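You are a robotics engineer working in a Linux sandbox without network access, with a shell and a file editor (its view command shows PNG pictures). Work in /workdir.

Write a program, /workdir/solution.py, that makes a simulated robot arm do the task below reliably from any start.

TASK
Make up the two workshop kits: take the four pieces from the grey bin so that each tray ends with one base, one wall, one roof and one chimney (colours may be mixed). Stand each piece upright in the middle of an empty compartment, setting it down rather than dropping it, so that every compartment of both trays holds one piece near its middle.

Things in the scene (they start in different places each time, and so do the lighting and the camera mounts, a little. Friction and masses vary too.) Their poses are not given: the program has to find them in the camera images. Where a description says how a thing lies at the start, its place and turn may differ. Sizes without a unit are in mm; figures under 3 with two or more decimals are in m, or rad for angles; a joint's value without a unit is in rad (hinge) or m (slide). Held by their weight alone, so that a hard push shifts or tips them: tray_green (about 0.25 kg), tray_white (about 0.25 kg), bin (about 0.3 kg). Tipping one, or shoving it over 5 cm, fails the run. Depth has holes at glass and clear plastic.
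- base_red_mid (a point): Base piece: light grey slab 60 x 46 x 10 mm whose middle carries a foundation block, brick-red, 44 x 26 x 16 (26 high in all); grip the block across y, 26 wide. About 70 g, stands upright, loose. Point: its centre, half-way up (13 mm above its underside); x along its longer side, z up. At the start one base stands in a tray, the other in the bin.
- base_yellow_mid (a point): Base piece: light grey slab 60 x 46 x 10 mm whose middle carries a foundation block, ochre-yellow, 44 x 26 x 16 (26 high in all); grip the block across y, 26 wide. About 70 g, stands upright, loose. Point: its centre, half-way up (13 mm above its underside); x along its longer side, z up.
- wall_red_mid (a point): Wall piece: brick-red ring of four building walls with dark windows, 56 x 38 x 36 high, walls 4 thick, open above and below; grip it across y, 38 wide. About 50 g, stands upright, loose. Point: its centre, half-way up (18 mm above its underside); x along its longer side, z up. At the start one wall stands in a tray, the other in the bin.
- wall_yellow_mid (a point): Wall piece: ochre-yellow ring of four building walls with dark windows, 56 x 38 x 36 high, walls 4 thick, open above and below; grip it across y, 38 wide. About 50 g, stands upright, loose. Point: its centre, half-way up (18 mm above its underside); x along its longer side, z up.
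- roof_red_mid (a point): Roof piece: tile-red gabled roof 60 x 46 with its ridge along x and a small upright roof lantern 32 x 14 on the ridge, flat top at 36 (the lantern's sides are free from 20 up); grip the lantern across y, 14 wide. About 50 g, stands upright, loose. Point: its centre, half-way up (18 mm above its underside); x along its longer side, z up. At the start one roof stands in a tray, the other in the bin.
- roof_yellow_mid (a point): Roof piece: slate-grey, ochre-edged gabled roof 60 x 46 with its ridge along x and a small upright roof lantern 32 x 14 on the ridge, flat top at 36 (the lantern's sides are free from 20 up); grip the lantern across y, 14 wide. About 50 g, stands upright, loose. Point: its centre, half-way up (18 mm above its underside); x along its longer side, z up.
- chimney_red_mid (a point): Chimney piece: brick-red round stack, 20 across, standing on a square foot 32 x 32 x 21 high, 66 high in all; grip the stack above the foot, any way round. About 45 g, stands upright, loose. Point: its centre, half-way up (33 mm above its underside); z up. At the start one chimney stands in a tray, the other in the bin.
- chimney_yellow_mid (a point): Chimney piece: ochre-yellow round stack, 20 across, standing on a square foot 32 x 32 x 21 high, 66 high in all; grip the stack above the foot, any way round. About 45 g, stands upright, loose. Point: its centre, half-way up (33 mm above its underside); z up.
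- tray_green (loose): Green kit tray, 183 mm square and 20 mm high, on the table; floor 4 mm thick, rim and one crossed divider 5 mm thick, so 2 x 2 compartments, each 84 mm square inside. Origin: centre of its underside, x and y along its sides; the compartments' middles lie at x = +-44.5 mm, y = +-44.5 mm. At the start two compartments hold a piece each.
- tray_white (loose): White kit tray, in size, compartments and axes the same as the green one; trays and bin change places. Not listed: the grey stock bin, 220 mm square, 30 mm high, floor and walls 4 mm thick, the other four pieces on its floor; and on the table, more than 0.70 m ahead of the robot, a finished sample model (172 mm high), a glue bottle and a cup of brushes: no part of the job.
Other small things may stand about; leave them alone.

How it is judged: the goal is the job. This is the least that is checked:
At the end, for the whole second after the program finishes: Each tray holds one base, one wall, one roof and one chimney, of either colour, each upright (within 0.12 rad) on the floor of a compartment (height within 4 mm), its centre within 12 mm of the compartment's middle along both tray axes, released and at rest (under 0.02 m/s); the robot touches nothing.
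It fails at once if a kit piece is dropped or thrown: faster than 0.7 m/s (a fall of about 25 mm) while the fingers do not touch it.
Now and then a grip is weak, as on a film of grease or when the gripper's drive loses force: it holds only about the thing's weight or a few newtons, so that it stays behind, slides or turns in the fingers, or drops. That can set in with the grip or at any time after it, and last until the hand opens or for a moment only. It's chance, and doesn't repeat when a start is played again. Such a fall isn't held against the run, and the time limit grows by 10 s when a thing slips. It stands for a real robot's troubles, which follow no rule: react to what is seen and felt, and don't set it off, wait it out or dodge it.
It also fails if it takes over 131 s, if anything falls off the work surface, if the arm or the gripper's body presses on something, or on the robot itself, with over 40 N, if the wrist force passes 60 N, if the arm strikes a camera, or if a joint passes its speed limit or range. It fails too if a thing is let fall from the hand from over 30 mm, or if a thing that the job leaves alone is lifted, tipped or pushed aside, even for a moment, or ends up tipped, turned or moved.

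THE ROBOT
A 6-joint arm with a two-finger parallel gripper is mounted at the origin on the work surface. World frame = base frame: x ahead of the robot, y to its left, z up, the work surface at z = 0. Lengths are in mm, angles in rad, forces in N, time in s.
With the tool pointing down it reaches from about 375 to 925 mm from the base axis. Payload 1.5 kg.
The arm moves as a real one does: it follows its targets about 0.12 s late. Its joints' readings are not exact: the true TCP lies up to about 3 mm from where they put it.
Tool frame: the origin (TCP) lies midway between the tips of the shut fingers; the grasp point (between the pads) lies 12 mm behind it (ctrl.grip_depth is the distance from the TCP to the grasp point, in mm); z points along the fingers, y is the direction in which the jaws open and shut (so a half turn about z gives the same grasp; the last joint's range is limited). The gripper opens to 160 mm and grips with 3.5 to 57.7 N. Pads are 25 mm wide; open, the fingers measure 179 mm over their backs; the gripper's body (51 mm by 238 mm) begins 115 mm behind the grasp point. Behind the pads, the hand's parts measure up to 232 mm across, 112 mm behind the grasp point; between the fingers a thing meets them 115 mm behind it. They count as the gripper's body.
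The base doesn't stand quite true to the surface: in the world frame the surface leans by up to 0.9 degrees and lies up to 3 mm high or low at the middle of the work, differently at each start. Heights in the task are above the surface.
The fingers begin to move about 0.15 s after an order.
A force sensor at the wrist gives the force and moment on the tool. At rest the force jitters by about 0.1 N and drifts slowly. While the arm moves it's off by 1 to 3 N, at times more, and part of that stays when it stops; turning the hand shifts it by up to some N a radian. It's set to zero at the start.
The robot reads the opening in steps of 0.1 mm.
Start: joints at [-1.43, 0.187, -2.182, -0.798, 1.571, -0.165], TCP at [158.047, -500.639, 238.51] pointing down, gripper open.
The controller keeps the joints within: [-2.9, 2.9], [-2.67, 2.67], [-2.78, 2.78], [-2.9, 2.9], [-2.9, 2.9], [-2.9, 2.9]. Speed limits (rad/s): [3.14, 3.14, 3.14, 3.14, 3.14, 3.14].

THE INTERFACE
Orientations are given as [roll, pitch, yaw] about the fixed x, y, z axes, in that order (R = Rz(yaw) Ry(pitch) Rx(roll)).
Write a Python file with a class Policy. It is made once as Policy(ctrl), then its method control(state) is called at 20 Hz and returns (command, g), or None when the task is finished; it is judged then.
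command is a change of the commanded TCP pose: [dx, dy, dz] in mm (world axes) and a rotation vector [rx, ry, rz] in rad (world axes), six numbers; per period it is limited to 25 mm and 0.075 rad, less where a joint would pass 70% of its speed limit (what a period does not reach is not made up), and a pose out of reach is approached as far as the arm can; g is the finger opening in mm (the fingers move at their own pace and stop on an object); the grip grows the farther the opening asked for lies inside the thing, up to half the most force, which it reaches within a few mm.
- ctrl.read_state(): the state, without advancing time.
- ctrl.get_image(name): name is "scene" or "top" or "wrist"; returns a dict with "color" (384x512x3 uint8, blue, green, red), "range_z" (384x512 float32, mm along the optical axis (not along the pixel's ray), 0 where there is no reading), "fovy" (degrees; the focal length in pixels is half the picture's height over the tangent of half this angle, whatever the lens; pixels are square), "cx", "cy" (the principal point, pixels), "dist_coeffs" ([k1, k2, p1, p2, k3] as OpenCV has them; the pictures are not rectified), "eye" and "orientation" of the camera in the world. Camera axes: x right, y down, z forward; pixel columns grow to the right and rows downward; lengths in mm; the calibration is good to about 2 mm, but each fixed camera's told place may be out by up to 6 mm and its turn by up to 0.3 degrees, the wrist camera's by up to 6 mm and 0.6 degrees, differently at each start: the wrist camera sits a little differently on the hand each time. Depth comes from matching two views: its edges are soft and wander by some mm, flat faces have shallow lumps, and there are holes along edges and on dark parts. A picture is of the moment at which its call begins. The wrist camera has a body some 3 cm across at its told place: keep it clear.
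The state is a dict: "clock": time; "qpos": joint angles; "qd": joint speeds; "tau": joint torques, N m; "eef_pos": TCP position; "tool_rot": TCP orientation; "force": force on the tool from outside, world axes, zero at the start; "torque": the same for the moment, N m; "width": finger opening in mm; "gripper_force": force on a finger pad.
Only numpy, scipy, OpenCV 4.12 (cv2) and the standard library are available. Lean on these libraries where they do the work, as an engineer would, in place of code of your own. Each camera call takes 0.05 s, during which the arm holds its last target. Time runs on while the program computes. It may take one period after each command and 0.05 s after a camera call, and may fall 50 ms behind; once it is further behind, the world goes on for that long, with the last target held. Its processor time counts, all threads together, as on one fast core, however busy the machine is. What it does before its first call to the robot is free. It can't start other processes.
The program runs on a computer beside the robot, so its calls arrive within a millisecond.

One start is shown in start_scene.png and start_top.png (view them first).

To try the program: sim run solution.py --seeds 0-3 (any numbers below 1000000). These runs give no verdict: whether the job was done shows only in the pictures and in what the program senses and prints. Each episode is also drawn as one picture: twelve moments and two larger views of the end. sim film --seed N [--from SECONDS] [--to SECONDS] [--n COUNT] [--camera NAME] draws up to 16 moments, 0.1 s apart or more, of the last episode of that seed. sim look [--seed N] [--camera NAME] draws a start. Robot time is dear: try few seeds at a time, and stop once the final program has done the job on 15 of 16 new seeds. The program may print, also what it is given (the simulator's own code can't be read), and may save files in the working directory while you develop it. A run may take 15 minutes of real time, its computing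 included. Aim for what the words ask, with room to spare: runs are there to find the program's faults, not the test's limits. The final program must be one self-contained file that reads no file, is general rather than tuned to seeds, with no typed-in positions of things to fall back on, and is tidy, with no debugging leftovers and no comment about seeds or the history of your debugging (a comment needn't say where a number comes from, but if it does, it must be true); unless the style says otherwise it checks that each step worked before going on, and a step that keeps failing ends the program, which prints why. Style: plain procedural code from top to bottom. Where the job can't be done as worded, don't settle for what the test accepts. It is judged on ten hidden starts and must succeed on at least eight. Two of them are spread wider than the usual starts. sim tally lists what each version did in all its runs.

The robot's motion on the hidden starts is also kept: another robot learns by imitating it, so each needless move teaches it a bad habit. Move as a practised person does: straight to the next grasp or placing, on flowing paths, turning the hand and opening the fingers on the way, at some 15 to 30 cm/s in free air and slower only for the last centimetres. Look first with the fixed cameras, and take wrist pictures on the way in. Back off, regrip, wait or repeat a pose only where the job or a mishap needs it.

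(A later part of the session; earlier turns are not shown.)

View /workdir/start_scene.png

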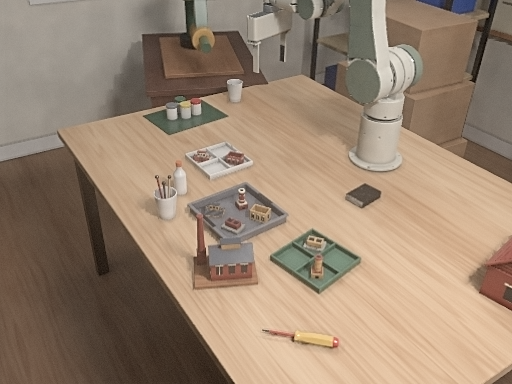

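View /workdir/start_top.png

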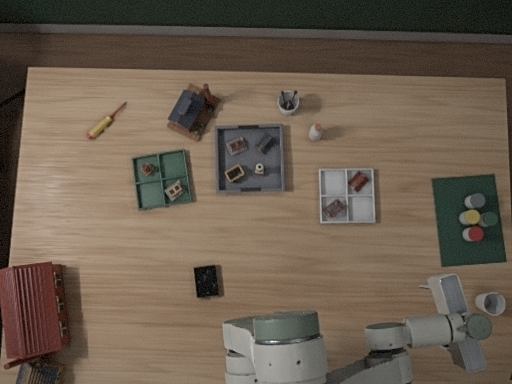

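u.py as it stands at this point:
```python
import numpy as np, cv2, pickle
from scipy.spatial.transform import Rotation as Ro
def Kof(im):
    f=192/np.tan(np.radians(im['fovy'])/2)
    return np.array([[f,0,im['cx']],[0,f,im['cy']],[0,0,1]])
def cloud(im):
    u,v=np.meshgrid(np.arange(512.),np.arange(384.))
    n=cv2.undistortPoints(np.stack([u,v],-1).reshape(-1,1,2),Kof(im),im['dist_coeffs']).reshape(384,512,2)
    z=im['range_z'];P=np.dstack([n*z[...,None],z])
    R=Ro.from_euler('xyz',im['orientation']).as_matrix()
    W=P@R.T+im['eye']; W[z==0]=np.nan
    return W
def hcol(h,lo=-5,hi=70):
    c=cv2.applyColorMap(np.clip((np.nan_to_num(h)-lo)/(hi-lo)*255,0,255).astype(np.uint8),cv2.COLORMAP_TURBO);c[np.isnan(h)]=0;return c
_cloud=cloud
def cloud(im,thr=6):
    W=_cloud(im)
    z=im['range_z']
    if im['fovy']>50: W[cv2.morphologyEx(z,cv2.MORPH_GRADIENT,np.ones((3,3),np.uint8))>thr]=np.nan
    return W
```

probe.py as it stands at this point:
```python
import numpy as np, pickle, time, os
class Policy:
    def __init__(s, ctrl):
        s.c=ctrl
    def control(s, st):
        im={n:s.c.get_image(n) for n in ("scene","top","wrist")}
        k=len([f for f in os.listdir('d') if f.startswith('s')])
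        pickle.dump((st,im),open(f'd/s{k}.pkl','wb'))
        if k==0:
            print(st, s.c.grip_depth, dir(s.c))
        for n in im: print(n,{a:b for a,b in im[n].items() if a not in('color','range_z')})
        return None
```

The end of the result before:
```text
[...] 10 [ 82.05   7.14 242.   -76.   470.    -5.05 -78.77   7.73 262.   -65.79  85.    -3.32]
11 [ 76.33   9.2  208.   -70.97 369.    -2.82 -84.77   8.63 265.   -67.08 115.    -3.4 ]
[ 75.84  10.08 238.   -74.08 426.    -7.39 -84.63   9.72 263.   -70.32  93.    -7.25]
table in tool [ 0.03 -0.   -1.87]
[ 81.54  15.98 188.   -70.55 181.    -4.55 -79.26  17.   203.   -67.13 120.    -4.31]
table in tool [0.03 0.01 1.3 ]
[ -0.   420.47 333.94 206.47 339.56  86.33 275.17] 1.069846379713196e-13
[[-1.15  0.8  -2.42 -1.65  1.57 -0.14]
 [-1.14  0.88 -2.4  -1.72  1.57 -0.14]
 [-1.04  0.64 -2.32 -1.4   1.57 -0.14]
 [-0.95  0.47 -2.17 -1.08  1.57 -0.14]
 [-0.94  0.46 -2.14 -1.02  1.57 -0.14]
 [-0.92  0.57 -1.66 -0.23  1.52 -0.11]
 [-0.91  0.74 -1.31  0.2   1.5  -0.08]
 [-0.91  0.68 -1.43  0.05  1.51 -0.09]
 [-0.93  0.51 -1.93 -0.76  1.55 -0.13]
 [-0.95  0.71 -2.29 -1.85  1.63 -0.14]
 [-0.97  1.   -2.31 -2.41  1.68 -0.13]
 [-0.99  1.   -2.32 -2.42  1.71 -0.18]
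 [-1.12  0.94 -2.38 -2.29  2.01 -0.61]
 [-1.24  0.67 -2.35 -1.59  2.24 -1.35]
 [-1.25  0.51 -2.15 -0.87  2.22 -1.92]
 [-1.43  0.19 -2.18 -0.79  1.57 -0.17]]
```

```bash
cd /workdir; cat > v7.py <<'E'
from u import *
np.set_printoptions(precision=3,suppress=True,linewidth=200)
for k in (0,1):
    log,ims,T=pickle.load(open(f'd/t{k}.pkl','rb'))
    print(ims[0][0]['clock'],ims[0][0]['eef_pos'],ims[0][0]['tool_rot'])
    for i in [0,1,2,3,4,30,31,32,33,34,35]+([65,91,133,179] if k==0 else []):print(i,log[i]['clock'],log[i]['eef_pos'],log[i]['tool_rot'])
    print(np.round(T[:8],2))
E
python3 v7.py
```

```text
0.3 [ 157.165 -494.87   233.771] [-3.139  0.014 -1.265]
0 0.35 [ 157.172 -494.857  233.765] [-3.139  0.014 -1.265]
1 0.4 [ 157.164 -494.859  233.764] [-3.139  0.014 -1.265]
2 0.45 [ 157.173 -494.894  233.786] [-3.139  0.014 -1.265]
3 0.5 [ 157.43  -495.706  234.212] [-3.14   0.01  -1.265]
4 0.55 [ 158.71  -497.126  234.514] [-3.141  0.004 -1.263]
30 1.85 [ 278.096 -405.494   25.738] [ 3.141 -0.006 -1.004]
31 1.9 [ 279.408 -404.537   23.716] [ 3.141 -0.006 -1.001]
32 1.95 [ 280.188 -404.601   23.295] [ 3.141 -0.008 -1.   ]
33 2.0 [ 280.566 -405.292   23.881] [ 3.14  -0.011 -1.   ]
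34 2.05 [ 280.792 -405.949   24.449] [ 3.139 -0.013 -1.   ]
35 2.1 [ 280.772 -405.974   24.602] [ 3.139 -0.013 -1.   ]
65 6.9 [ 399.964 -404.295  153.682] [ 3.14  -0.011 -0.8  ]
91 8.2 [ 399.974 -404.857  152.297] [ 3.141  0.69  -0.8  ]
133 10.3 [ 451.842 -456.476  156.879] [ 3.137 -0.693 -0.798]
179 12.6 [ 398.903 -404.211  153.581] [-3.141 -0.687  0.697]
[[20.   25.05  0.02]
 [19.6  25.09 -0.03]
 [19.2  25.13 -0.18]
 [18.8  25.29  0.23]
 [18.4  25.09  0.55]
 [18.   24.47  0.19]
 [17.6  23.8   0.06]
 [17.2  23.2   0.1 ]]
0.3 [ 157.276 -494.788  233.73 ] [-3.139  0.014 -1.265]
0 0.35 [ 157.286 -494.773  233.721] [-3.139  0.014 -1.265]
1 0.4 [ 157.276 -494.779  233.723] [-3.139  0.014 -1.265]
2 0.45 [ 157.286 -494.812  233.744] [-3.139  0.014 -1.265]
3 0.5 [ 157.54  -495.627  234.171] [-3.14   0.011 -1.265]
4 0.55 [ 158.807 -497.064  234.482] [-3.141  0.004 -1.263]
30 1.85 [ 278.058 -405.508   25.748] [ 3.141 -0.006 -1.004]
31 1.9 [ 279.342 -404.559   23.726] [ 3.141 -0.006 -1.001]
32 1.95 [ 280.085 -404.648   23.312] [ 3.14  -0.008 -1.   ]
33 2.0 [ 280.47  -405.342   23.903] [ 3.14  -0.011 -1.   ]
34 2.05 [ 280.692 -406.006   24.475] [ 3.139 -0.013 -1.   ]
35 2.1 [ 280.678 -406.032   24.634] [ 3.139 -0.013 -1.   ]
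[[20.   25.08 -0.03]
 [19.6  25.13 -0.11]
 [19.2  25.17 -0.04]
 [18.8  25.32  0.38]
 [18.4  25.13  0.59]
 [18.   24.5   0.24]
 [17.6  23.84  0.39]
 [17.2  23.24  0.26]]
```

```bash
cd /workdir; cat > solution.py <<'E'
"""Make up two workshop kits: move the four pieces from the bin into the trays' empty compartments.

The fixed cameras give the rough layout. Wrist pictures taken on the way in refine it by fitting
shape models to the depth. The job is a generator, do_job, which yields once per control period.
Lengths are in mm; poses are 4 x 4 matrices; a piece's origin is the centre of its underside.
"""
import time
from itertools import product
from types import SimpleNamespace

import cv2
import numpy as np
from scipy import ndimage, optimize, signal
from scipy.spatial.transform import Rotation

cv2.setNumThreads(1)

# ---------------------------------------------------------------- robot and things

PERIOD = 0.05
START_TCP = (158.047, -500.639, 238.51)
SHOULDER, UPPER_ARM, FOREARM, WRIST_LINK, SIDE_STEP, TOOL = 339.6, 420.5, 333.9, 206.5, 86.3, 275.2
INNER_RADIUS = 420          # paths bend round the base so as to stay within reach
PAD_HALF, PAD_LENGTH, FINGER_THICK, BODY_GAP = 12.5, 68.1, 10, 123
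FREE_SPEED, RISE_SPEED, NEAR_SPEED, CREEP_SPEED, TURN_SPEED = 270, 220, 90, 8, 1.15
MAX_TILT = np.radians(56)
MAX_TRIES = 6

FLOOR = 4
RIM_TOP = {"tray": 20, "bin": 31}
RIM_LINES = {"tray": (0, 89), "bin": (110.5,)}      # distances of rims and dividers from the centre
RIM_HALF = {"tray": 2.5, "bin": 4.5}
CELLS = np.array([(x, y, FLOOR) for x in (-44.5, 44.5) for y in (-44.5, 44.5)])
KINDS = ("chimney", "wall", "roof", "base")         # the tallest leave the bin first
HEIGHT = {"chimney": 66, "wall": 36, "roof": 36, "base": 26}

# Grips: direction of closing about the piece's z, width, height of the gripped part's middle,
# how far the fingertips pass that middle, and a cost that keeps the spare grips for mishaps.
GRIPS = {
    "chimney": [(a, 20, 40, 14, 0) for a in np.radians(np.arange(0, 180, 15))],
    "wall": [(np.pi / 2, 38, 22, 8, 0), (0, 56, 22, 4, 3)],
    "roof": [(np.pi / 2, 14, 28, 6.5, 0), (0, 32, 29, 5, 3), (0, 60, 10, 4, 5)],
    "base": [(np.pi / 2, 26, 18, 5.5, 0), (0, 44, 18, 5.5, 3), (np.pi / 2, 46, 7, 4, 5), (0, 60, 7, 4, 5)],
}


class Mishap(Exception):
    """A step went wrong in a way that a fresh look and another try can mend."""


class Failure(Exception):
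    """The job cannot be finished."""


# ---------------------------------------------------------------- geometry

def make_pose(rotation, position):
    pose = np.eye(4)
    pose[:3, :3], pose[:3, 3] = rotation, position
    return pose


def turn(rotvec):
    return Rotation.from_rotvec(rotvec).as_matrix()


def turn_z(angle):
    return turn([0, 0, angle])


def turn_between(a, b):
    """Rotation vector, in world axes, that takes pose a to pose b."""
    return Rotation.from_matrix(b[:3, :3] @ a[:3, :3].T).as_rotvec()


def to_world(pose, points):
    return points @ pose[:3, :3].T + pose[:3, 3]


def to_local(pose, points):
    return (points - pose[:3, 3]) @ pose[:3, :3]


def shifted(pose, offset):
    return make_pose(pose[:3, :3], pose[:3, 3] + offset)


def yaw_of(pose):
    return np.arctan2(pose[1, 0], pose[0, 0])


def tilt_of(pose):
    return np.arccos(np.clip(pose[2, 2], -1, 1))


def box_distance(*excess):
    """Signed distance to a box or prism, from how far a point lies beyond each pair of faces."""
    outside = np.sqrt(sum(np.maximum(e, 0) ** 2 for e in excess))
    return outside + np.minimum(np.maximum.reduce(excess), 0)


def piece_distance(kind, points):
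    """Signed distance from points in a piece's frame to its surface."""
    x, y, z = np.abs(points[..., 0]), np.abs(points[..., 1]), points[..., 2]
    if kind == "wall":
        return box_distance(np.abs(np.maximum(x - 26, y - 17)) - 2, np.abs(z - 18) - 18)
    if kind == "base":
        lower = box_distance(x - 30, y - 23, np.abs(z - 5) - 5)
        upper = box_distance(x - 22, y - 13, np.abs(z - 16) - 10)
    elif kind == "roof":
        lower = np.maximum(box_distance(x - 30, y - 23, np.abs(z - 10.6) - 10.6), 0.58 * y + 0.815 * z - 19.1)
        upper = box_distance(x - 16.5, y - 7, np.abs(z - 23) - 13)
    else:
        lower = box_distance(x - 15, y - 15, np.abs(z - 10.5) - 10.5)
        upper = box_distance(np.hypot(x, y) - 10, np.abs(z - 38) - 28)
    return np.minimum(lower, upper)


def rim_distance(kind, points):
    """Distance in plan from points in a container's frame to the nearest rim's or divider's middle line."""
    x, y = np.abs(points[..., 0]), np.abs(points[..., 1])
    outer = np.abs(np.maximum(x, y) - RIM_LINES[kind][-1])
    if kind == "bin":
        return outer
    return np.where(np.maximum(x, y) < RIM_LINES[kind][-1], np.minimum(outer, np.minimum(x, y)), outer)


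def hand_distance(points, inner, outer):
    """Distances from points in the tool frame to the space the fingers sweep, and to body and camera."""
    x, y, z = points[:, 0], np.abs(points[:, 1]), points[:, 2]
    fingers = box_distance(np.abs(x) - PAD_HALF, np.maximum(inner / 2 - y, y - outer / 2 - FINGER_THICK), z)
    body = box_distance(np.abs(x) - 26, y - 119, z + BODY_GAP)
    camera = np.linalg.norm(points - (66, 0, -200), axis=1) - 35
    return fingers, np.minimum(body, camera)


def arm_joints(pose):
    """The first and the last joint's angles for a tool pose, or None if it is not within easy reach."""
    wrist = pose[:3, 3] - TOOL * pose[:3, 2]
    if np.hypot(wrist[0], wrist[1]) < 2 * SIDE_STEP:
        return None
    q1 = np.arctan2(wrist[1], wrist[0]) - np.arcsin(SIDE_STEP / np.hypot(wrist[0], wrist[1]))
    radial = np.array([np.cos(q1), np.sin(q1), 0])
    pitch = np.arctan2(-pose[2, 2], pose[:3, 2] @ radial)
    link = np.sin(pitch) * radial + (0, 0, np.cos(pitch))
    reach = wrist - WRIST_LINK * link - (0, 0, SHOULDER)
    r, z = reach @ radial, reach[2]
    elbow = np.arccos(np.clip((r * r + z * z - UPPER_ARM ** 2 - FOREARM ** 2) / (2 * UPPER_ARM * FOREARM), -1, 1))
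    q2 = np.arctan2(r, z) - np.arctan2(FOREARM * np.sin(elbow), UPPER_ARM + FOREARM * np.cos(elbow))
    q6 = np.arctan2(-pose[:3, 1] @ link, pose[:3, 0] @ link)
    if 0.3 < elbow < 2.76 and abs(pitch - q2 - elbow) < 2.5 and abs(q6) < 2.7:
        return q1, q6
    return None


def sample_surface(kind):
    """Points about 3 mm apart on a piece's surface, and their normals."""
    grid = np.mgrid[-33:33.1:1, -26:26.1:1, -2.3:69:1].reshape(3, -1).T + (0.3, 0.3, 0)
    grid = grid[np.abs(piece_distance(kind, grid)) < 0.5]
    grid = grid[np.random.default_rng(0).permutation(len(grid))[:len(grid) // 9]]
    normals = np.stack([piece_distance(kind, grid + d) - piece_distance(kind, grid - d) for d in np.eye(3) / 10], 1)
    normals /= np.linalg.norm(normals, axis=1, keepdims=True)
    return grid - normals * piece_distance(kind, grid)[:, None], normals


def sample_rim(kind):
    """Points along the top edges of a container's rims and dividers."""
    end = RIM_LINES[kind][-1] + RIM_HALF[kind]
    across = {s * (line + e * RIM_HALF[kind]) for line in RIM_LINES[kind] for s in (-1, 1) for e in (-1, 1)}
    lines = np.array(list(product(sorted(across), np.linspace(-end, end, 40), [RIM_TOP[kind]])))
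    return np.vstack([lines, lines[:, [1, 0, 2]]])


SURFACE = {kind: sample_surface(kind) for kind in KINDS}
RIM = {kind: sample_rim(kind) for kind in RIM_TOP}
ANY_ATTITUDE = Rotation.random(2500, random_state=0).as_matrix()


def surface_of(piece):
    return to_world(piece.pose, SURFACE[piece.kind][0])


def middle_of(piece):
    return to_world(piece.pose, np.array([0, 0, HEIGHT[piece.kind] / 2]))


def container_at(w, point):
    for box in w.containers:
        if np.abs(to_local(box.pose, point)[:2]).max() < RIM_LINES[box.kind][-1]:
            return box
    return None


def table_height(plane, points):
    return points[..., :2] @ plane[:2] + plane[2]


def fit_plane(points, plane, bands):
    """Refit the plane z = ax + by + c to the points in ever narrower bands about it."""
    for band in bands:
        near = points[np.abs(points[:, 2] - table_height(plane, points)) < band]
        if len(near) > 50:
            plane = np.linalg.lstsq(np.c_[near[:, :2], np.ones(len(near))], near[:, 2], rcond=None)[0]
    return plane


# ---------------------------------------------------------------- cameras

def make_lens(image):
    rows, cols = image["range_z"].shape
    focal = rows / 2 / np.tan(np.radians(image["fovy"]) / 2)
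    matrix = np.array([[focal, 0, image["cx"]], [0, focal, image["cy"]], [0, 0, 1]])
    pixels = np.dstack(np.meshgrid(np.arange(cols), np.arange(rows))).astype(np.float32)
    rays = cv2.undistortPoints(pixels.reshape(-1, 1, 2), matrix, image["dist_coeffs"]).reshape(rows, cols, 2)
    return SimpleNamespace(matrix=matrix, distortion=image["dist_coeffs"], rays=np.dstack([rays, np.ones((rows, cols))]))


def camera_pose(image):
    return make_pose(Rotation.from_euler("xyz", image["orientation"]).as_matrix(), image["eye"])


def tool_pose(state):
    return make_pose(Rotation.from_euler("xyz", state["tool_rot"]).as_matrix(), state["eef_pos"])


def crisp_depth(image):
    """The wrist camera's depth, with holes and the smeared pixels along edges set to NaN."""
    depth = image["range_z"]
    jump = cv2.morphologyEx(depth, cv2.MORPH_GRADIENT, np.ones((3, 3), np.uint8))
    return np.where((depth > 0) & (jump < 7), depth, np.nan)


def calibrate_wrist_camera(w):
    """Find where the camera really sits on the hand from how it sees the two open fingers."""
    state, image = w.ctrl.read_state(), w.ctrl.get_image("wrist")
    w.lens = make_lens(image)
    told = np.linalg.inv(tool_pose(state)) @ camera_pose(image)
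    points = to_world(told, (w.lens.rays * crisp_depth(image)[..., None]).reshape(-1, 3))
    errors = []
    for side in (1, -1):
        x, y, z = points[(side * points[:, 1] > 60) & (np.abs(points[:, 2] + 40) < 45)].T
        low = (z > -50) & (z < -12)
        if low.sum() < 200:
            raise Failure("the wrist camera does not see the fingers")
        pad_face = np.median(y[low])
        behind = side * (y - pad_face)
        front_face = np.median(x[low & (behind > 2)])
        ledge = z[(behind > 0.4) & (behind < 2.4) & (z < -55)]       # the pad's upper end
        pad_end = ledge[np.argmax((np.abs(ledge[:, None] - ledge) < 0.8).sum(1))]
        errors.append((front_face - PAD_HALF, pad_face, pad_end + PAD_LENGTH))
    w.mount = shifted(told, -np.mean(errors, 0))
    w.told_mount_inverse = np.linalg.inv(told)


# ---------------------------------------------------------------- rough layout from the fixed cameras

MAP_STEP, MAP_ORIGIN, MAP_SHAPE = 3.0, np.array([180.0, -690.0]), (260, 460)


def fixed_camera_points(w, name, frames):
    """The points that a fixed camera sees over the work area, with z as height above the table."""
    images = [w.ctrl.get_image(name) for _ in range(frames)]
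    depths = np.array([image["range_z"] for image in images])
    count = (depths > 0).sum(0)
    depth = depths.sum(0) / np.maximum(count, 1)
    points = to_world(camera_pose(images[0]), (make_lens(images[0]).rays * depth[..., None])[count > 0])
    cells = (points[:, :2] - MAP_ORIGIN) / MAP_STEP
    points = points[((cells > 0) & (cells < np.array(MAP_SHAPE) - 1)).all(1)]
    plane = fit_plane(points[::8], np.zeros(3), (40, 15, 8, 5))
    points[:, 2] -= table_height(plane, points)
    return points


def height_map(points):
    index = np.ravel_multi_index(np.round((points[:, :2] - MAP_ORIGIN) / MAP_STEP).astype(int).T, MAP_SHAPE)
    total, count = (ndimage.gaussian_filter(np.bincount(index, v, np.prod(MAP_SHAPE)).reshape(MAP_SHAPE), 0.7)
                    for v in (points[:, 2], np.ones(len(points))))
    return (total / (count + 1e-4)).astype(np.float32)


def container_heights(kind, local):
    inside = np.abs(local[..., :2]).max(-1) < RIM_LINES[kind][-1]
    rim = np.clip((RIM_HALF[kind] - rim_distance(kind, local)) / MAP_STEP + 0.5, 0, 1)
    return ndimage.gaussian_filter(np.maximum(FLOOR * inside, RIM_TOP[kind] * rim), 1.1)


def piece_heights(kind, local):
    levels = np.arange(0.5, HEIGHT[kind])
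    solid = piece_distance(kind, local[..., None, :] + np.outer(levels, (0, 0, 1))) < 0
    return ndimage.gaussian_filter((solid * levels).max(-1), 1.2)


def make_templates(heights, kind, half, yaws):
    """Height maps of a thing at several yaws, blurred as the top camera blurs them."""
    grid = np.mgrid[-half:half + 1, -half:half + 1, 0:1].transpose(1, 2, 3, 0)[:, :, 0] * MAP_STEP
    return [(yaw, heights(kind, grid @ turn_z(yaw)).astype(np.float32)) for yaw in np.radians(yaws)]


TEMPLATES = {kind: make_templates(piece_heights, kind, 14, range(0, 180, 10)) for kind in KINDS}
TEMPLATES["tray"] = make_templates(container_heights, "tray", 46, range(-45, 45, 3))
TEMPLATES["bin"] = make_templates(container_heights, "bin", 56, range(-45, 45, 3))
MAP_POINTS = np.dstack([np.indices(MAP_SHAPE).transpose(1, 2, 0) * MAP_STEP + MAP_ORIGIN, np.zeros(MAP_SHAPE)])


def match_templates(heights, kind):
    """For each map cell, the best fall in squared error from putting the thing there, and its yaw."""
    gains = np.array([2 * cv2.filter2D(heights, -1, t, borderType=cv2.BORDER_CONSTANT) - (t * t).sum()
                      for _, t in TEMPLATES[kind]])
    return gains.max(0), np.array([yaw for yaw, _ in TEMPLATES[kind]])[gains.argmax(0)]


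def find_containers(heights):
    ridges = np.clip(heights - cv2.blur(np.clip(heights, -10, 15), (9, 9)), -8, 14)
    containers, free = [], np.ones(MAP_SHAPE, bool)
    for kind, number in (("bin", 1), ("tray", 2)):
        scores = np.array([np.pad(cv2.matchTemplate(ridges, t - cv2.blur(np.minimum(t, 15), (9, 9)),
                                                    cv2.TM_CCOEFF_NORMED), len(t) // 2) for _, t in TEMPLATES[kind]])
        for _ in range(number):
            best, i, j = np.unravel_index(np.argmax(scores * free), scores.shape)
            if scores[best, i, j] < 0.25:
                raise Failure(f"the top camera shows no {kind}")
            pose = make_pose(turn_z(TEMPLATES[kind][best][0]), MAP_POINTS[i, j])
            containers.append(SimpleNamespace(kind=kind, pose=pose, seen=False))
            free &= np.abs(to_local(pose, MAP_POINTS)).max(-1) > RIM_LINES[kind][-1] + 75
    return containers


def find_pieces(heights, containers):
    """One piece of each kind in the bin, and one of each kind in the trays."""
    spots = {"bin": [], "tray": []}
    for box in containers:
        window = tuple(slice(max(c - 56, 0), c + 57) for c in ((box.pose[:2, 3] - MAP_ORIGIN) / MAP_STEP).astype(int))
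        points = MAP_POINTS[window]
        local = to_local(box.pose, points)
        rest = heights[window] - container_heights(box.kind, local)
        inside = np.abs(local).max(-1) < RIM_LINES[box.kind][-1] - 8
        rest = ((rest - np.percentile(rest[inside], 35)) * inside).astype(np.float32)
        matches = [match_templates(rest, kind) for kind in KINDS]
        free = np.max([gain for gain, _ in matches], 0) + 1e6 * inside
        for cell in CELLS:
            if box.kind == "bin":
                cell = local.reshape(-1, 3)[np.argmax(free)]
            distance = np.linalg.norm((local - cell)[..., :2], axis=-1)
            free[distance < 45] = 0
            peaks = [np.argmax(np.where(distance < 22, gain, -np.inf)) for gain, _ in matches]
            spots[box.kind].append([
                (gain.flat[k], make_pose(turn_z(yaw.flat[k]), points.reshape(-1, 3)[k] + (0, 0, FLOOR)))
                for k, (gain, yaw) in zip(peaks, matches)])
    pieces = []
    for stock, group in spots.items():
        gains = np.array([[gain for gain, _ in spot] for spot in group])
        for i, k in zip(*optimize.linear_sum_assignment(gains, maximize=True)):
            pieces.append(SimpleNamespace(kind=KINDS[k], pose=group[i][k][1], stock=stock,
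                                          seen=False, doubtful=False, tries=0))
    return pieces


def survey(w):
    top = fixed_camera_points(w, "top", 4)
    heights = height_map(top)
    w.containers = find_containers(heights)
    w.pieces = find_pieces(heights, w.containers)
    clutter = np.vstack([top, fixed_camera_points(w, "scene", 1)])
    clutter = clutter[(clutter[:, 2] > 22) & (clutter[:, 2] < 260) & (np.hypot(clutter[:, 0], clutter[:, 1]) > 250)]
    clutter = clutter[np.linalg.norm(clutter[:, :2] - START_TCP[:2], axis=1) > 200]
    for box in w.containers:
        local = to_local(box.pose, clutter)
        clutter = clutter[(np.abs(local[:, :2]).max(1) > RIM_LINES[box.kind][-1] + 28) | (local[:, 2] > 100)]
    w.clutter = clutter[np.unique(np.round(clutter / 10), axis=0, return_index=True)[1]]


# ---------------------------------------------------------------- fine poses from the wrist camera

def take_view(w):
    """Take a wrist picture; update the table and the containers; keep the points that are left over."""
    width, image = w.ctrl.read_state()["width"], w.ctrl.get_image("wrist")
    tool = camera_pose(image) @ w.told_mount_inverse
    depth = crisp_depth(image)[::2, ::2]
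    points = to_world(w.mount, w.lens.rays[::2, ::2] * depth[..., None])
    x, y, z = np.abs(points[..., 0]), np.abs(points[..., 1]) - width / 2, points[..., 2]
    margin = 1.5 if w.held else 4
    hand = (z < -95) | ((z < 2.5) & (x < PAD_HALF + 3) & (y > -margin) & (y < FINGER_THICK + 2 + margin))
    points = to_world(tool, points[np.isfinite(depth) & ~hand])
    view = SimpleNamespace(tool=tool, camera=tool @ w.mount, depth=np.where(hand, np.nan, depth),
                           hand=ndimage.binary_dilation(hand, iterations=2))

    ground = points[::12].copy()
    for box in w.containers:
        ground[:, 2] -= FLOOR * (np.abs(to_local(box.pose, ground)[:, :2]).max(1) < RIM_LINES[box.kind][-1])
    w.table = fit_plane(ground, w.table, (14, 6, 3, 1.5))
    points = points[points[:, 2] - table_height(w.table, points) > FLOOR + 3]
    for box in w.containers:
        fit_container(w, box, points)
        local = to_local(box.pose, points)
        points = points[(rim_distance(box.kind, local) > RIM_HALF[box.kind] + 3) | (local[:, 2] > RIM_TOP[box.kind] + 4)]
    view.points = points
    return view


def fit_container(w, box, points):
    """Fit a container's place and yaw to the points on its rim, if enough of the rim is in view."""
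    points = points[np.abs(points[:, 2] - table_height(w.table, points) - RIM_TOP[box.kind]) < 2.5]
    local = to_local(box.pose, points)
    local = local[rim_distance(box.kind, local) < (12 if box.seen else 28)]
    if len(local) < 250:
        return
    local = local[::len(local) // 250]

    def moved(step):
        return (local - (step[0], step[1], 0)) @ turn_z(step[2] / 100)

    step = np.zeros(3)
    for scale in (3,) if box.seen else (10, 3):
        step = optimize.least_squares(lambda s: np.r_[rim_distance(box.kind, moved(s)), s / 20], step + 0.1,
                                      loss="cauchy", f_scale=scale, max_nfev=10, ftol=1e-3).x
    fitted = moved(step)
    on_rim = fitted[rim_distance(box.kind, fitted) < RIM_HALF[box.kind] + 1]
    on_line = np.abs(np.abs(on_rim[:, :2, None]) - RIM_LINES[box.kind]).min(2) < RIM_HALF[box.kind] + 1
    if len(on_rim) < 0.6 * len(local) or on_line.sum(0).min() < 40 or np.ptp(on_rim[:, :2], axis=0).min() < 100:
        return
    centre = to_world(box.pose, np.array([step[0], step[1], 0]))
    lean = turn([w.table[1], -w.table[0], 0])
    pose = make_pose(lean @ turn_z(yaw_of(box.pose) + step[2] / 100), (*centre[:2], table_height(w.table, centre)))
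    for piece in w.pieces:
        if piece is not w.held and container_at(w, piece.pose[:3, 3]) is box:
            piece.pose = pose @ np.linalg.inv(box.pose) @ piece.pose
    box.pose, box.seen = pose, True


def compare_with_view(w, view, kind, pose):
    """Shares of a piece's facing surface that are open to view, borne out by the depth, and seen through."""
    points, normals = SURFACE[kind]
    sight = to_local(pose, view.camera[:3, 3]) - points
    facing = (sight * normals).sum(1) > 0.4 * np.linalg.norm(sight, axis=1)
    points = to_local(view.camera, to_world(pose, points[facing]))
    pixels = cv2.projectPoints(points, np.zeros(3), np.zeros(3), w.lens.matrix, w.lens.distortion)[0][:, 0]
    cols, rows = np.round(np.clip(pixels / 2, -1, 1e4)).astype(int).T
    framed = (cols >= 0) & (rows >= 0) & (rows < view.depth.shape[0]) & (cols < view.depth.shape[1])
    gap = view.depth[rows[framed], cols[framed]] - points[framed, 2]
    in_view = ~view.hand[rows[framed], cols[framed]]
    return in_view.sum() / len(points), (np.abs(gap) < 2.5).sum() / len(points), (gap > 5).sum() / len(points)


def refine_pose(kind, points, guess):
    local = to_local(guess, points) - (0, 0, HEIGHT[kind] / 2)

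    def errors(step):
        moved = (local - step[:3]) @ turn(step[3:] / 30) + (0, 0, HEIGHT[kind] / 2)
        return np.r_[piece_distance(kind, moved), step / 6]

    step = optimize.least_squares(errors, np.full(6, 0.05), loss="cauchy", f_scale=1.5, max_nfev=14, ftol=2e-3).x
    rotation = turn(step[3:] / 30)
    return guess @ make_pose(rotation, step[:3] + (np.eye(3) - rotation)[:, 2] * HEIGHT[kind] / 2)


def fit_piece(w, view, kind, points, guesses, keep=1):
    """Refine the most promising guesses. Returns the best fit's quality (1 is perfect) and its pose."""
    if len(points) < 40:
        return 0, None
    few = points[::max(1, len(points) // 60)]
    misfit = np.abs(piece_distance(kind, (few - guesses[:, None, :3, 3]) @ guesses[:, :3, :3]))
    best = (0, None)
    for guess in guesses[np.argsort(np.minimum(misfit, 5).mean(1))[:keep]]:
        pose = refine_pose(kind, points[::max(1, len(points) // 150)], guess)
        _, borne_out, seen_through = compare_with_view(w, view, kind, pose)
        explained = np.mean(np.abs(piece_distance(kind, to_local(pose, points))) < 2)
        quality = explained * borne_out / (borne_out + 2 * seen_through + 1e-6) * min(1, borne_out / 0.25)
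        if quality > best[0]:
            best = quality, pose
    return best


def points_near(view, piece, reach):
    return view.points[piece_distance(piece.kind, to_local(piece.pose, view.points)) < reach]


def clusters(points):
    """Split points into groups that hang together in plan."""
    if len(points) == 0:
        return []
    cells = tuple(((points[:, :2] - points[:, :2].min(0)) / 2).astype(int).T)
    grid = np.zeros(np.max(cells, 1) + 1, bool)
    grid[cells] = True
    labels = ndimage.label(ndimage.binary_dilation(grid, iterations=2))[0][cells]
    return [points[labels == k] for k in np.flatnonzero(np.bincount(labels) > 60)]


def first_sight(w, view, piece):
    """Settle the kind and pose of a piece known so far only from the top camera."""
    floor = np.r_[piece.pose[:2, 3], table_height(w.table, piece.pose[:3, 3]) + FLOOR]
    near = view.points[np.linalg.norm((view.points - floor)[:, :2], axis=1) < 50]
    groups = [g for g in clusters(near) if np.linalg.norm((g - floor)[:, :2], axis=1).min() < 22]
    if not groups:
        return 0
    points = np.vstack(groups)
    top = np.percentile(points[:, 2], 97) - floor[2]
    guesses = np.array([make_pose(rotation, floor + (dx, dy, 0))
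                        for rotation in map(turn_z, np.radians(np.arange(0, 180, 15)))
                        for dx, dy in product((-8, -4, 0, 4, 8), repeat=2)])
    rivals = [p for p in w.pieces if p.stock == piece.stock and not p.seen and abs(HEIGHT[p.kind] - top) < 4]
    fits = [(*fit_piece(w, view, p.kind, points, guesses), p) for p in rivals]
    quality, pose, rival = max(fits, key=lambda fit: fit[0], default=(0, None, None))
    if quality > GOOD_FIT:
        piece.kind, rival.kind = rival.kind, piece.kind
        piece.pose, piece.seen = pose, True
    return quality


GOOD_FIT = 0.7


def update_piece(w, view, piece):
    """Refit a piece near where it was. True if it is there, False if not, None if the view can't tell."""
    in_view = compare_with_view(w, view, piece.kind, piece.pose)[0]
    if in_view < (0.5 if piece.seen else 0.7):
        return None
    if piece.seen:
        quality, pose = fit_piece(w, view, piece.kind, points_near(view, piece, 6), piece.pose[None])
        if quality > GOOD_FIT:
            piece.pose = pose
    else:
        quality = first_sight(w, view, piece)
    if quality > GOOD_FIT:
        piece.doubtful = False
        return True
    if in_view > 0.9 and piece.seen:
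        piece.doubtful = True
    return False


def update_others(w, view, busy=None):
    """Refit the other pieces in a view, for as long as the arm has a motion to go on with."""
    for piece in w.pieces:
        if piece is not busy and len(w.queue) > 2:
            if time.process_time() - w.period_began > 0.02:
                yield from wait(w, 1)
            update_piece(w, view, piece)


def search_piece(w, view, piece, points):
    """Fit a piece, in any attitude, to a group of points."""
    surface, normals = SURFACE[piece.kind]
    centre = points.mean(0)
    sight = (view.camera[:3, 3] - centre) / np.linalg.norm(view.camera[:3, 3] - centre)
    facing = (sight @ ANY_ATTITUDE) @ normals.T
    weights = np.where(facing > 0.3, facing, 0)
    seen_middle = weights @ surface / weights.sum(1, keepdims=True)
    guesses = np.tile(np.eye(4), (len(ANY_ATTITUDE), 1, 1))
    guesses[:, :3, :3] = ANY_ATTITUDE
    guesses[:, :3, 3] = centre - np.einsum("nij,nj->ni", ANY_ATTITUDE, seen_middle)
    quality, pose = fit_piece(w, view, piece.kind, points, guesses, keep=16)
    if pose is not None and piece.kind == "wall" and pose[:3, 2] @ piece.pose[:3, 2] < 0:
        pose = pose @ make_pose(np.diag([1, -1, -1]), (0, 0, HEIGHT["wall"]))    # alike either way up
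    return quality, pose


# ---------------------------------------------------------------- motion

def wait(w, periods):
    """Let the queued motion run on, watching the grip and the wrist force."""
    for _ in range(periods):
        yield
        if w.held and w.state["width"] < w.held_width - 3:
            raise Mishap(f"the {w.held.kind} slipped out of the fingers")
        if w.force_zero is not None and np.linalg.norm(w.state["force"] - w.force_zero) > 14:
            raise Mishap("the hand met something")


def wait_until(w, clock):
    while w.periods < clock:
        yield from wait(w, 1)


def finish_motion(w):
    yield from wait(w, len(w.queue))


def stroke(w, goal, speed, delay=0, bulge=np.zeros(3)):
    """Add a smooth move to the goal on top of the queued motion. Returns its share of the way per period."""
    step = np.r_[goal[:3, 3] - w.goal[:3, 3], turn_between(w.goal, goal)]
    length, angle = np.linalg.norm(step[:3]), np.linalg.norm(step[3:])
    ramp = np.clip(np.sqrt(length / 900 + angle / 6), 0.15, 0.35)
    seconds = max(length / speed, angle / TURN_SPEED, ramp) + ramp
    shares = signal.windows.tukey(int(np.ceil(seconds / PERIOD)) + 1, 2 * ramp / seconds)[1:-1]
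    shares /= shares.sum()
    done = np.r_[0, np.cumsum(shares)]
    steps = np.outer(shares, step) + np.outer(np.diff(4 * done * (1 - done)), np.r_[bulge, 0, 0, 0])
    w.queue = np.pad(w.queue, ((0, max(0, delay + len(steps) - len(w.queue))), (0, 0)))
    w.queue[delay:delay + len(steps)] += steps
    w.goal = goal
    return done


def periods_until(w, axes, left):
    """How many periods pass until less than the given way is left to go along these axes."""
    to_go = np.cumsum(w.queue[::-1, axes], 0)[::-1]
    far = np.flatnonzero(np.linalg.norm(to_go, axis=1) > left)
    return far[-1] + 1 if len(far) else 0


def halt(w, periods):
    """Brake to a stop and take the pose reached as the new goal."""
    w.queue = np.outer(np.linspace(1, 0, periods + 2)[1:-1], w.queue[:1].sum(0))
    for _ in range(periods + 6):
        yield
    w.goal = tool_pose(w.state)


def obstacles(w, but):
    return np.vstack([to_world(box.pose, RIM[box.kind]) for box in w.containers]
                     + [surface_of(p)[::3] for p in w.pieces if p is not but])


def travel(w, goal, lowest=0):
    """Queue a move to the goal: up as far as the way needs, across and down, blended into one arc.

    Returns the period at which the move across ends.
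    """
    start, end = w.goal[:2, 3], goal[:2, 3]
    path = np.linspace(start, end, 25)
    nearest = path[np.argmin(np.linalg.norm(path, axis=1))]
    bulge = nearest * max(0, min(INNER_RADIUS, *np.linalg.norm([start, end], axis=1)) / np.linalg.norm(nearest) - 1)
    path += np.outer(4 * np.linspace(0, 1, 25) * np.linspace(1, 0, 25), bulge)
    things = np.vstack([obstacles(w, w.held), w.clutter + (0, 0, 10)])
    things = things[(np.abs(things[:, :2] - (start + end) / 2) < np.abs(end - start) / 2 + 150).all(1)]
    apart = np.linalg.norm(things[:, None, :2] - path, axis=2).min(1)
    hang = 0
    if w.held:
        load = to_world(w.in_hand, SURFACE[w.held.kind][0])
        hang = -min((load @ pose[2, :3]).min() for pose in (w.goal, goal))
    if min(-w.goal[2, 2], -goal[2, 2]) < 0.98:
        hang += 25
    level = max(things[apart < 60, 2].max(initial=10) + hang + 22,
                things[apart < 145, 2].max(initial=0) - BODY_GAP + 15, lowest, goal[2, 3])

    if level > w.goal[2, 3] + 0.5:
        stroke(w, shifted(w.goal, (0, 0, level - w.goal[2, 3])), RISE_SPEED)
    delay = periods_until(w, [2], 24) if w.queue[:, 2].sum() > 0 else 0
    if w.goal[2, 3] < level + 30:
        level = w.goal[2, 3]
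    across = stroke(w, shifted(goal, (0, 0, level - goal[2, 3])), FREE_SPEED, delay, np.r_[bulge, 0])
    stroke(w, goal, RISE_SPEED, periods_until(w, [0, 1], 25) if len(across) > 8 else delay + len(across) // 2)
    return w.periods + delay + len(across)


def withdraw(w, distance):
    """Queue a move straight back along the fingers, or upward if they hold something."""
    direction = np.array([0, 0, 1]) if w.held else -w.goal[:3, 2]
    stroke(w, shifted(w.goal, distance * direction), RISE_SPEED)


def move_fingers(w, opening):
    """Order an opening and wait until the fingers have stopped."""
    w.opening = opening
    yield from wait(w, 4)
    for _ in range(30):
        before = w.state["width"]
        yield from wait(w, 1)
        if abs(w.state["width"] - opening) < 2 or abs(w.state["width"] - before) < 0.3:
            return


# ---------------------------------------------------------------- planning

def move_cost(start, goal):
    """How much turning a move takes, or infinity if the arm can't make it."""
    a, b = arm_joints(start), arm_joints(goal)
    if b is None or (a is not None and abs((b[1] - a[1]) - (b[0] - a[0])) > 3):
        return np.inf
    return np.linalg.norm(turn_between(start, goal)) + 0.25 * b[1] ** 2


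def crowding(w, things, tool, inner, outer):
    """Cost of having the hand at a pose: nothing with room to spare, large if it would touch something."""
    corners = to_world(tool, np.array(list(product((-PAD_HALF, PAD_HALF), (-outer / 2 - 9, outer / 2 + 9), [0]))))
    ground = table_height(w.table, corners).max() + FLOOR * (container_at(w, tool[:3, 3]) is not None)
    fingers, body = hand_distance(to_local(tool, things), inner, outer)
    clutter = np.minimum(*hand_distance(to_local(tool, w.clutter), inner, outer)).min(initial=100)
    room = min(fingers.min(), body.min() - 4, clutter - 10, corners[:, 2].min() - ground + 1)
    return max(0, 4 - room) + 20 * max(0, 1 - room)


def levelled(pose):
    """The pose, made exactly upright if it is nearly so."""
    return make_pose(turn_z(yaw_of(pose)), pose[:3, 3]) if tilt_of(pose) < 0.07 else pose


def plan_grasp(w, piece):
    """The cheapest way to take a piece: tool pose in the piece's frame, gripped width and opening."""
    pose = levelled(piece.pose)
    leans = [0] if tilt_of(pose) == 0 else np.radians(np.arange(-180, 180, 7.5))
    options = []
    for (angle, width, height, reach, cost), flip, lean in product(GRIPS[piece.kind], (0, np.pi), leans):
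        rotation = turn_z(angle + flip - np.pi / 2) @ turn([0, np.pi + lean, 0])
        tilt = np.arccos(np.clip(-pose[2, :3] @ rotation[:, 2], -1, 1))
        if tilt <= MAX_TILT:
            cost += 3 * (tilt ** 2 + lean ** 2) + 10 * (abs(lean) > MAX_TILT)
            cost += move_cost(w.goal, pose @ make_pose(rotation, (0, 0, height)))
            for back, spare in product((0, 4, 8) if len(leans) > 1 else (0,), (16, 11, 7)):
                grasp = make_pose(rotation, (0, 0, height) + (reach - back) * rotation[:, 2])
                options.append((cost + back / 4 + (16 - spare) / 6, grasp, width, width + spare))
    things = obstacles(w, piece)
    things = things[np.linalg.norm(things - pose[:3, 3], axis=1) < 200]
    best = (60, None)
    for cost, grasp, width, opening in sorted(options, key=lambda option: option[0]):
        if cost > best[0]:
            break
        own = to_local(grasp, SURFACE[piece.kind][0])
        if hand_distance(own[np.abs(own[:, 1]) > width / 2 + 1.5], width, opening)[0].min(initial=9) > 1.5:
            cost += crowding(w, things, pose @ grasp, width, opening)
            if cost < best[0]:
                best = (cost, (grasp, width, opening))
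    if best[1] is None:
        raise Failure(f"there is no safe grip on the {piece.kind} where it lies")
    return best[1]


def seat_of(w, piece):
    """The tray and the compartment that a piece is in, or None."""
    box = container_at(w, middle_of(piece))
    if box is None or box.kind != "tray":
        return None
    return box, int(np.argmin(np.linalg.norm(CELLS - to_local(box.pose, middle_of(piece)), axis=1)))


def is_seated(w, piece):
    seat = seat_of(w, piece)
    if seat is None or piece is w.held:
        return False
    if not piece.seen:
        return True
    offset = to_local(seat[0].pose, middle_of(piece)) - CELLS[seat[1]] - (0, 0, HEIGHT[piece.kind] / 2)
    return np.abs(offset[:2]).max() < 10.5 and abs(offset[2]) < 2.5 and tilt_of(piece.pose) < 0.09


def tray_for(w, piece):
    """The tray that does not hold the other piece of this kind."""
    twin = next(p for p in w.pieces if p.kind == piece.kind and p is not piece)
    trays = [box for box in w.containers if box.kind == "tray"]
    if twin.stock == "tray" or is_seated(w, twin):
        return max(trays, key=lambda box: np.linalg.norm(box.pose[:3, 3] - twin.pose[:3, 3]))
    return min(trays, key=lambda box: np.linalg.norm(box.pose[:3, 3] - piece.pose[:3, 3]))


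def tool_for(w, box, spot):
    """The tool pose that puts the held piece at a spot in a container."""
    pose = box.pose @ spot
    return make_pose(turn_z(yaw_of(box.pose)) @ spot[:3, :3], pose[:3, 3]) @ np.linalg.inv(w.in_hand)


def plan_placing(w, piece):
    """The cheapest way to set the held piece down: container, piece pose in it, and opening to let go.

    A piece that can't be stood upright in an empty compartment in one go is laid in the bin,
    turned as far upright as the hand can turn it.
    """
    things = obstacles(w, piece)
    others = np.vstack([surface_of(p)[::3] for p in w.pieces if p is not piece])
    up = w.in_hand[:3, 2]
    lean = np.arccos(np.clip(-up[2], -1, 1))
    axis = w.in_hand[:3, :3].T @ np.cross(up, (0, 0, -1)) / max(np.sin(lean), 1e-6)
    rest = turn(-axis * max(0, lean - MAX_TILT))
    sink = (SURFACE[piece.kind][0] @ rest[2]).min()
    bin_spots = [np.array([x, y, FLOOR - sink]) for x, y in product((-50, 0, 50), repeat=2)]
    choices = [(w.containers[0], bin_spots, rest, 30)]
    if lean <= MAX_TILT:
        choices.insert(0, (tray_for(w, piece), CELLS, np.eye(3), 90 if piece.kind != "chimney" else 15))
    for box, places, attitude, yaw_step in choices:
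        options = []
        for place in places:
            if np.abs(to_local(box.pose, others) - place)[:, :2].max(1).min() < 36:
                continue
            for yaw in np.radians(np.arange(0, 360, yaw_step)):
                spot = make_pose(turn_z(yaw) @ attitude, place)
                tool = tool_for(w, box, spot)
                cost = move_cost(w.goal, tool) + np.linalg.norm(tool[:3, 3] - w.goal[:3, 3]) / 300
                options += [(cost + (12 - spare) / 6, spot, tool, w.held_width + spare) for spare in (12, 6)]
        near = things[np.linalg.norm(things - box.pose[:3, 3], axis=1) < 280]
        best = (25, None)
        for cost, spot, tool, opening in sorted(options, key=lambda option: option[0]):
            if cost > best[0]:
                break
            cost += crowding(w, near, tool, w.held_width, opening)
            if cost < best[0]:
                best = (cost, (box, spot, opening))
        if best[1] is not None:
            return best[1]
    raise Failure(f"there is no room to set the {piece.kind} down")


# ---------------------------------------------------------------- the steps of the job

def hover_over(piece, grasp):
    """The tool pose on the line of approach from which the fingertips just clear the piece."""
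    tool = levelled(piece.pose) @ grasp
    return shifted(tool, (to_local(tool, surface_of(piece))[:, 2].min() - 22) * tool[:3, 2])


def pick(w, piece):
    grasp, width, opening = plan_grasp(w, piece)
    arrival = travel(w, hover_over(piece, grasp), lowest=90 if piece.seen else 130)
    yield from wait(w, min(6, arrival - w.periods))
    w.opening = opening if piece.seen else opening + 30
    if not piece.seen:
        yield from wait_until(w, arrival - 10)
        view = take_view(w)
        yield from wait(w, 1)
        if update_piece(w, view, piece):
            yield from wait(w, 1)
            grasp, width, opening = plan_grasp(w, piece)
            stroke(w, hover_over(piece, grasp), NEAR_SPEED)
            w.opening = opening

    yield from wait_until(w, arrival - 2)
    planned, view = piece.pose, take_view(w)
    was_seen = piece.seen
    yield from wait(w, 1)
    found = update_piece(w, view, piece)
    if found is False or not piece.seen:
        raise Mishap(f"the {piece.kind} is not where it was expected")
    if not was_seen or np.linalg.norm(turn_between(planned, piece.pose)) > 0.2:
        grasp, width, opening = plan_grasp(w, piece)
    w.opening = opening
    stroke(w, hover_over(piece, grasp), NEAR_SPEED)
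    across = w.queue[:, :3] - np.outer(w.queue[:, :3] @ w.goal[:3, 2], w.goal[:3, 2])
    w.force_zero = w.state["force"]
    stroke(w, levelled(piece.pose) @ grasp, NEAR_SPEED,
           max(0, periods_until(w, [0, 1, 2], 25), periods_until(w, [3, 4, 5], 0.05) - 5))
    yield from update_others(w, view, piece)
    yield from finish_motion(w)

    w.force_zero = None
    yield from move_fingers(w, width - 8)
    if abs(w.state["width"] - width) > 3.5:
        raise Mishap(f"the fingers shut to {w.state['width']:.1f} mm on the {piece.kind}, not to {width} mm")
    w.held, w.held_width = piece, w.state["width"]
    w.in_hand = np.linalg.inv(grasp)


def check_hold(w, view, piece):
    """Measure how the piece sits in the fingers. True if it has slid or turned there."""
    piece.pose = view.tool @ w.in_hand
    quality, pose = fit_piece(w, view, piece.kind, points_near(view, piece, 6), piece.pose[None])
    if quality < GOOD_FIT:
        points = points_near(view, piece, 35)
        for other in w.pieces:
            if other is not piece:
                points = points[piece_distance(other.kind, to_local(other.pose, points)) > 6]
        quality, pose = search_piece(w, view, piece, points) if len(points) > 40 else (0, None)
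        if quality < GOOD_FIT - 0.15:
            raise Mishap(f"the {piece.kind} can't be made out between the fingers")
    held = np.linalg.inv(view.tool) @ pose
    slid = np.linalg.norm(held[:3, 3] - w.in_hand[:3, 3]) > 5
    if held[:3, 2] @ w.in_hand[:3, 2] < np.cos(0.06):
        w.in_hand = held
        return True
    w.in_hand = make_pose(w.in_hand[:3, :3], held[:3, 3]) if slid else w.in_hand
    return slid


def hover_above(w, box, spot):
    return shifted(tool_for(w, box, spot), (0, 0, RIM_TOP["tray"] + 14))


def touch_down(w, tool):
    """Lower the held piece to just above the floor, then creep on until the floor is felt."""
    stroke(w, shifted(tool, (0, 0, 0.6)), NEAR_SPEED, periods_until(w, [0, 1, 2], 18))
    w.force_zero = w.state["force"]
    yield from wait(w, len(w.queue) - 3)
    resting = w.state["force"][2]
    yield from finish_motion(w)
    for _ in range(int(8 / (CREEP_SPEED * PERIOD))):
        if w.state["force"][2] - resting > 2:
            w.force_zero = None
            return
        w.queue = np.array([[0, 0, -CREEP_SPEED * PERIOD, 0, 0, 0]])
        w.goal = shifted(w.goal, w.queue[0, :3])
        yield from wait(w, 1)
    w.force_zero = None


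def place(w, piece):
    box, spot, opening = plan_placing(w, piece)
    arrival = travel(w, hover_above(w, box, spot))
    if not box.seen:
        yield from wait_until(w, arrival - 12)
        view = take_view(w)
        stroke(w, hover_above(w, box, spot), NEAR_SPEED)
        yield from update_others(w, view, piece)
    yield from wait_until(w, arrival - 4)
    for _ in range(4):
        view = take_view(w)
        yield from wait(w, 1)
        moved = check_hold(w, view, piece)
        if not moved and box.seen and (box.kind == "bin" or box is tray_for(w, piece)):
            break
        print(f"placing the {piece.kind} afresh")
        yield from finish_motion(w)
        box, spot, opening = plan_placing(w, piece)
        yield from wait_until(w, travel(w, hover_above(w, box, spot)))
    stroke(w, hover_above(w, box, spot), NEAR_SPEED)
    yield from touch_down(w, tool_for(w, box, spot))

    piece.pose, w.held = tool_pose(w.state) @ w.in_hand, None
    yield from move_fingers(w, opening)
    view = take_view(w)
    withdraw(w, 10 - to_local(w.goal, surface_of(piece))[:, 2].min())
    piece.doubtful = not update_piece(w, view, piece)
    yield from wait(w, 1)


def recover(w, piece):
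    """After a mishap: stop, make sure the hand is empty, and have everything near it looked at again."""
    bumped, w.force_zero = w.force_zero is not None, None
    held, w.held = w.held, None
    where = tool_pose(w.state)
    yield from halt(w, 0 if bumped else 4)
    if held:
        piece.pose = where @ w.in_hand
    w.opening = max(w.state["width"], w.opening) + 16
    yield from wait(w, 6)
    withdraw(w, 30)
    for other in w.pieces:
        if other is piece or np.linalg.norm(other.pose[:2, 3] - where[:2, 3]) < 110:
            other.doubtful = True


def look_for(w, piece):
    """Look down from above on where a piece was last known to be, then more widely, until it is found."""
    last = middle_of(piece)
    for height, back, yaw in ((130, 45, 0), (130, 45, 1.2), (240, 60, 0), (150, -90, 0), (150, 180, 0)):
        heading = np.clip(yaw_of(w.goal) - np.arctan2(last[1], last[0]) + yaw, -1.4, 1.4) + np.arctan2(last[1], last[0])
        rotation = turn_z(heading) @ np.diag([1, -1, -1])
        position = np.r_[last[:2], height] - back * rotation[:, 0]
        position[:2] *= np.clip(np.hypot(*position[:2]), 400, 880) / np.hypot(*position[:2])
        travel(w, make_pose(rotation, position))
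        yield from wait(w, min(6, len(w.queue)))
        w.opening = 110
        yield from finish_motion(w)
        view = take_view(w)
        loose = view.points
        for other in w.pieces:
            update_piece(w, view, other)
            if not other.doubtful:
                loose = loose[piece_distance(other.kind, to_local(other.pose, loose)) > (4 if other.seen else 15)]
        groups = [g for g in clusters(loose) if np.ptp(g[:, :2], axis=0).max() < 130]
        for group in sorted(groups, key=lambda g: np.linalg.norm(g.mean(0) - last))[:4]:
            lost = [p for p in w.pieces if p.doubtful]
            fits = [(*search_piece(w, view, p, group), p) for p in lost]
            quality, pose, match = max(fits, key=lambda fit: fit[0], default=(0, None, None))
            if quality > GOOD_FIT:
                match.pose, match.seen, match.doubtful = pose, True, False
        if not piece.doubtful:
            return
    raise Failure(f"the {piece.kind} can't be found")


def next_piece(w):
    """The next piece to move, or None when both kits are complete."""
    astray = [p for p in w.pieces if not is_seated(w, p) or seat_of(w, p)[0] is not tray_for(w, p)]
    return min(astray, default=None,
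               key=lambda p: (container_at(w, middle_of(p)) is w.containers[0], KINDS.index(p.kind), p.stock))


def do_job(w):
    calibrate_wrist_camera(w)
    survey(w)
    while True:
        doubtful = [p for p in w.pieces if p.doubtful]
        piece = doubtful[0] if doubtful else next_piece(w)
        if piece is None:
            break
        try:
            if doubtful:
                yield from look_for(w, piece)
                continue
            piece.tries += 1
            if piece.tries > MAX_TRIES:
                raise Failure(f"the {piece.kind} is still not in place after {MAX_TRIES} tries")
            yield from pick(w, piece)
            yield from place(w, piece)
        except Mishap as mishap:
            print(f"{w.state['clock']:.1f} s: {mishap}")
            yield from recover(w, piece)
    stroke(w, shifted(w.goal, (0, 0, max(0, 100 - w.goal[2, 3]))), RISE_SPEED)
    yield from finish_motion(w)
    print("both kits are complete")


class Policy:
    def __init__(self, ctrl):
        state = ctrl.read_state()
        start = make_pose(turn_z(state["tool_rot"][2]) @ np.diag([1, -1, -1]), START_TCP)
        self.world = SimpleNamespace(
            ctrl=ctrl, state=state, periods=0, period_began=0,
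            queue=np.zeros((0, 6)), goal=start, opening=state["width"],     # steps to come, and where they lead
            table=np.zeros(3), containers=[], pieces=[], clutter=None,
            held=None, held_width=None, in_hand=None, force_zero=None)
        self.job = do_job(self.world)

    def control(self, state):
        w = self.world
        w.state, w.period_began = state, time.process_time()
        try:
            next(self.job)
        except StopIteration:
            return None
        except Failure as failure:
            print(f"stopped: {failure}")
            return None
        step, w.queue = w.queue[:1].sum(0), w.queue[1:]
        w.periods += 1
        return step, w.opening
E
cat > off.py <<'E'
import time;t=time.time()
from solution import *
import pickle
print('import',time.time()-t)
np.set_printoptions(precision=2,suppress=True,linewidth=200)
class C:
    def __init__(s,st,im): s.st=st;s.im=im
    def read_state(s): return s.st
    def get_image(s,n): return s.im[n]
def load(k):
    w=Policy(C(*pickle.load(open(f'd/s{k}.pkl','rb')))).world
    calibrate_wrist_camera(w);survey(w);return w
if __name__=='__main__':
    T=[]
    for k in range(12):
        t=time.process_time();w=load(k);print(k,round(time.process_time()-t,2),w.mount[:3,3],len(w.clutter))
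        im=w.ctrl.im['top'];L=make_lens(im);I=cv2.resize(im['color'],None,fx=2,fy=2,interpolation=cv2.INTER_CUBIC)
        def pr(P): return (2*cv2.projectPoints(to_local(camera_pose(im),P),np.zeros(3),np.zeros(3),L.matrix,L.distortion)[0][:,0]+.5).astype(int)
        for b in w.containers:
            for u in pr(to_world(b.pose,RIM[b.kind][::5])): cv2.circle(I,u,0,(0,255,255))
        for p in w.pieces:
            u=pr(to_world(p.pose,np.array([[-25,0,20],[25,0,20.]])));cv2.line(I,u[0],u[1],(0,255,0));cv2.putText(I,p.kind[0],u.mean(0).astype(int)+[12,-12],0,.6,(255,0,0),2)
        T.append(I[200:480,200:850])
    cv2.imwrite('a.png',np.vstack([np.hstack(T[i:i+3]) for i in range(0,12,3)]))
    w=load(0)
    log,ims=pickle.load(open('d/p2.pkl','rb'))
    for st,im in ims[:12]:
        w.ctrl.st=st;w.ctrl.im={'wrist':im};t=time.process_time();v=take_view(w);print('view %.3f'%(time.process_time()-t),[(b.seen,b.pose[:3,3],round(yaw_of(b.pose),3)) for b in w.containers])
        for p in w.pieces:
            t=time.process_time();r=update_piece(w,v,p)
            if r is not None: print('   ',p.kind,p.stock,r,p.pose[:3,3],'%.3f %.3f t %.3f'%(yaw_of(p.pose),tilt_of(p.pose),time.process_time()-t),np.array(compare_with_view(w,v,p.kind,p.pose)),to_local(container_at(w,p.pose[:3,3]).pose,p.pose[:3,3]))
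E
OMP_NUM_THREADS=1 python3 off.py
```

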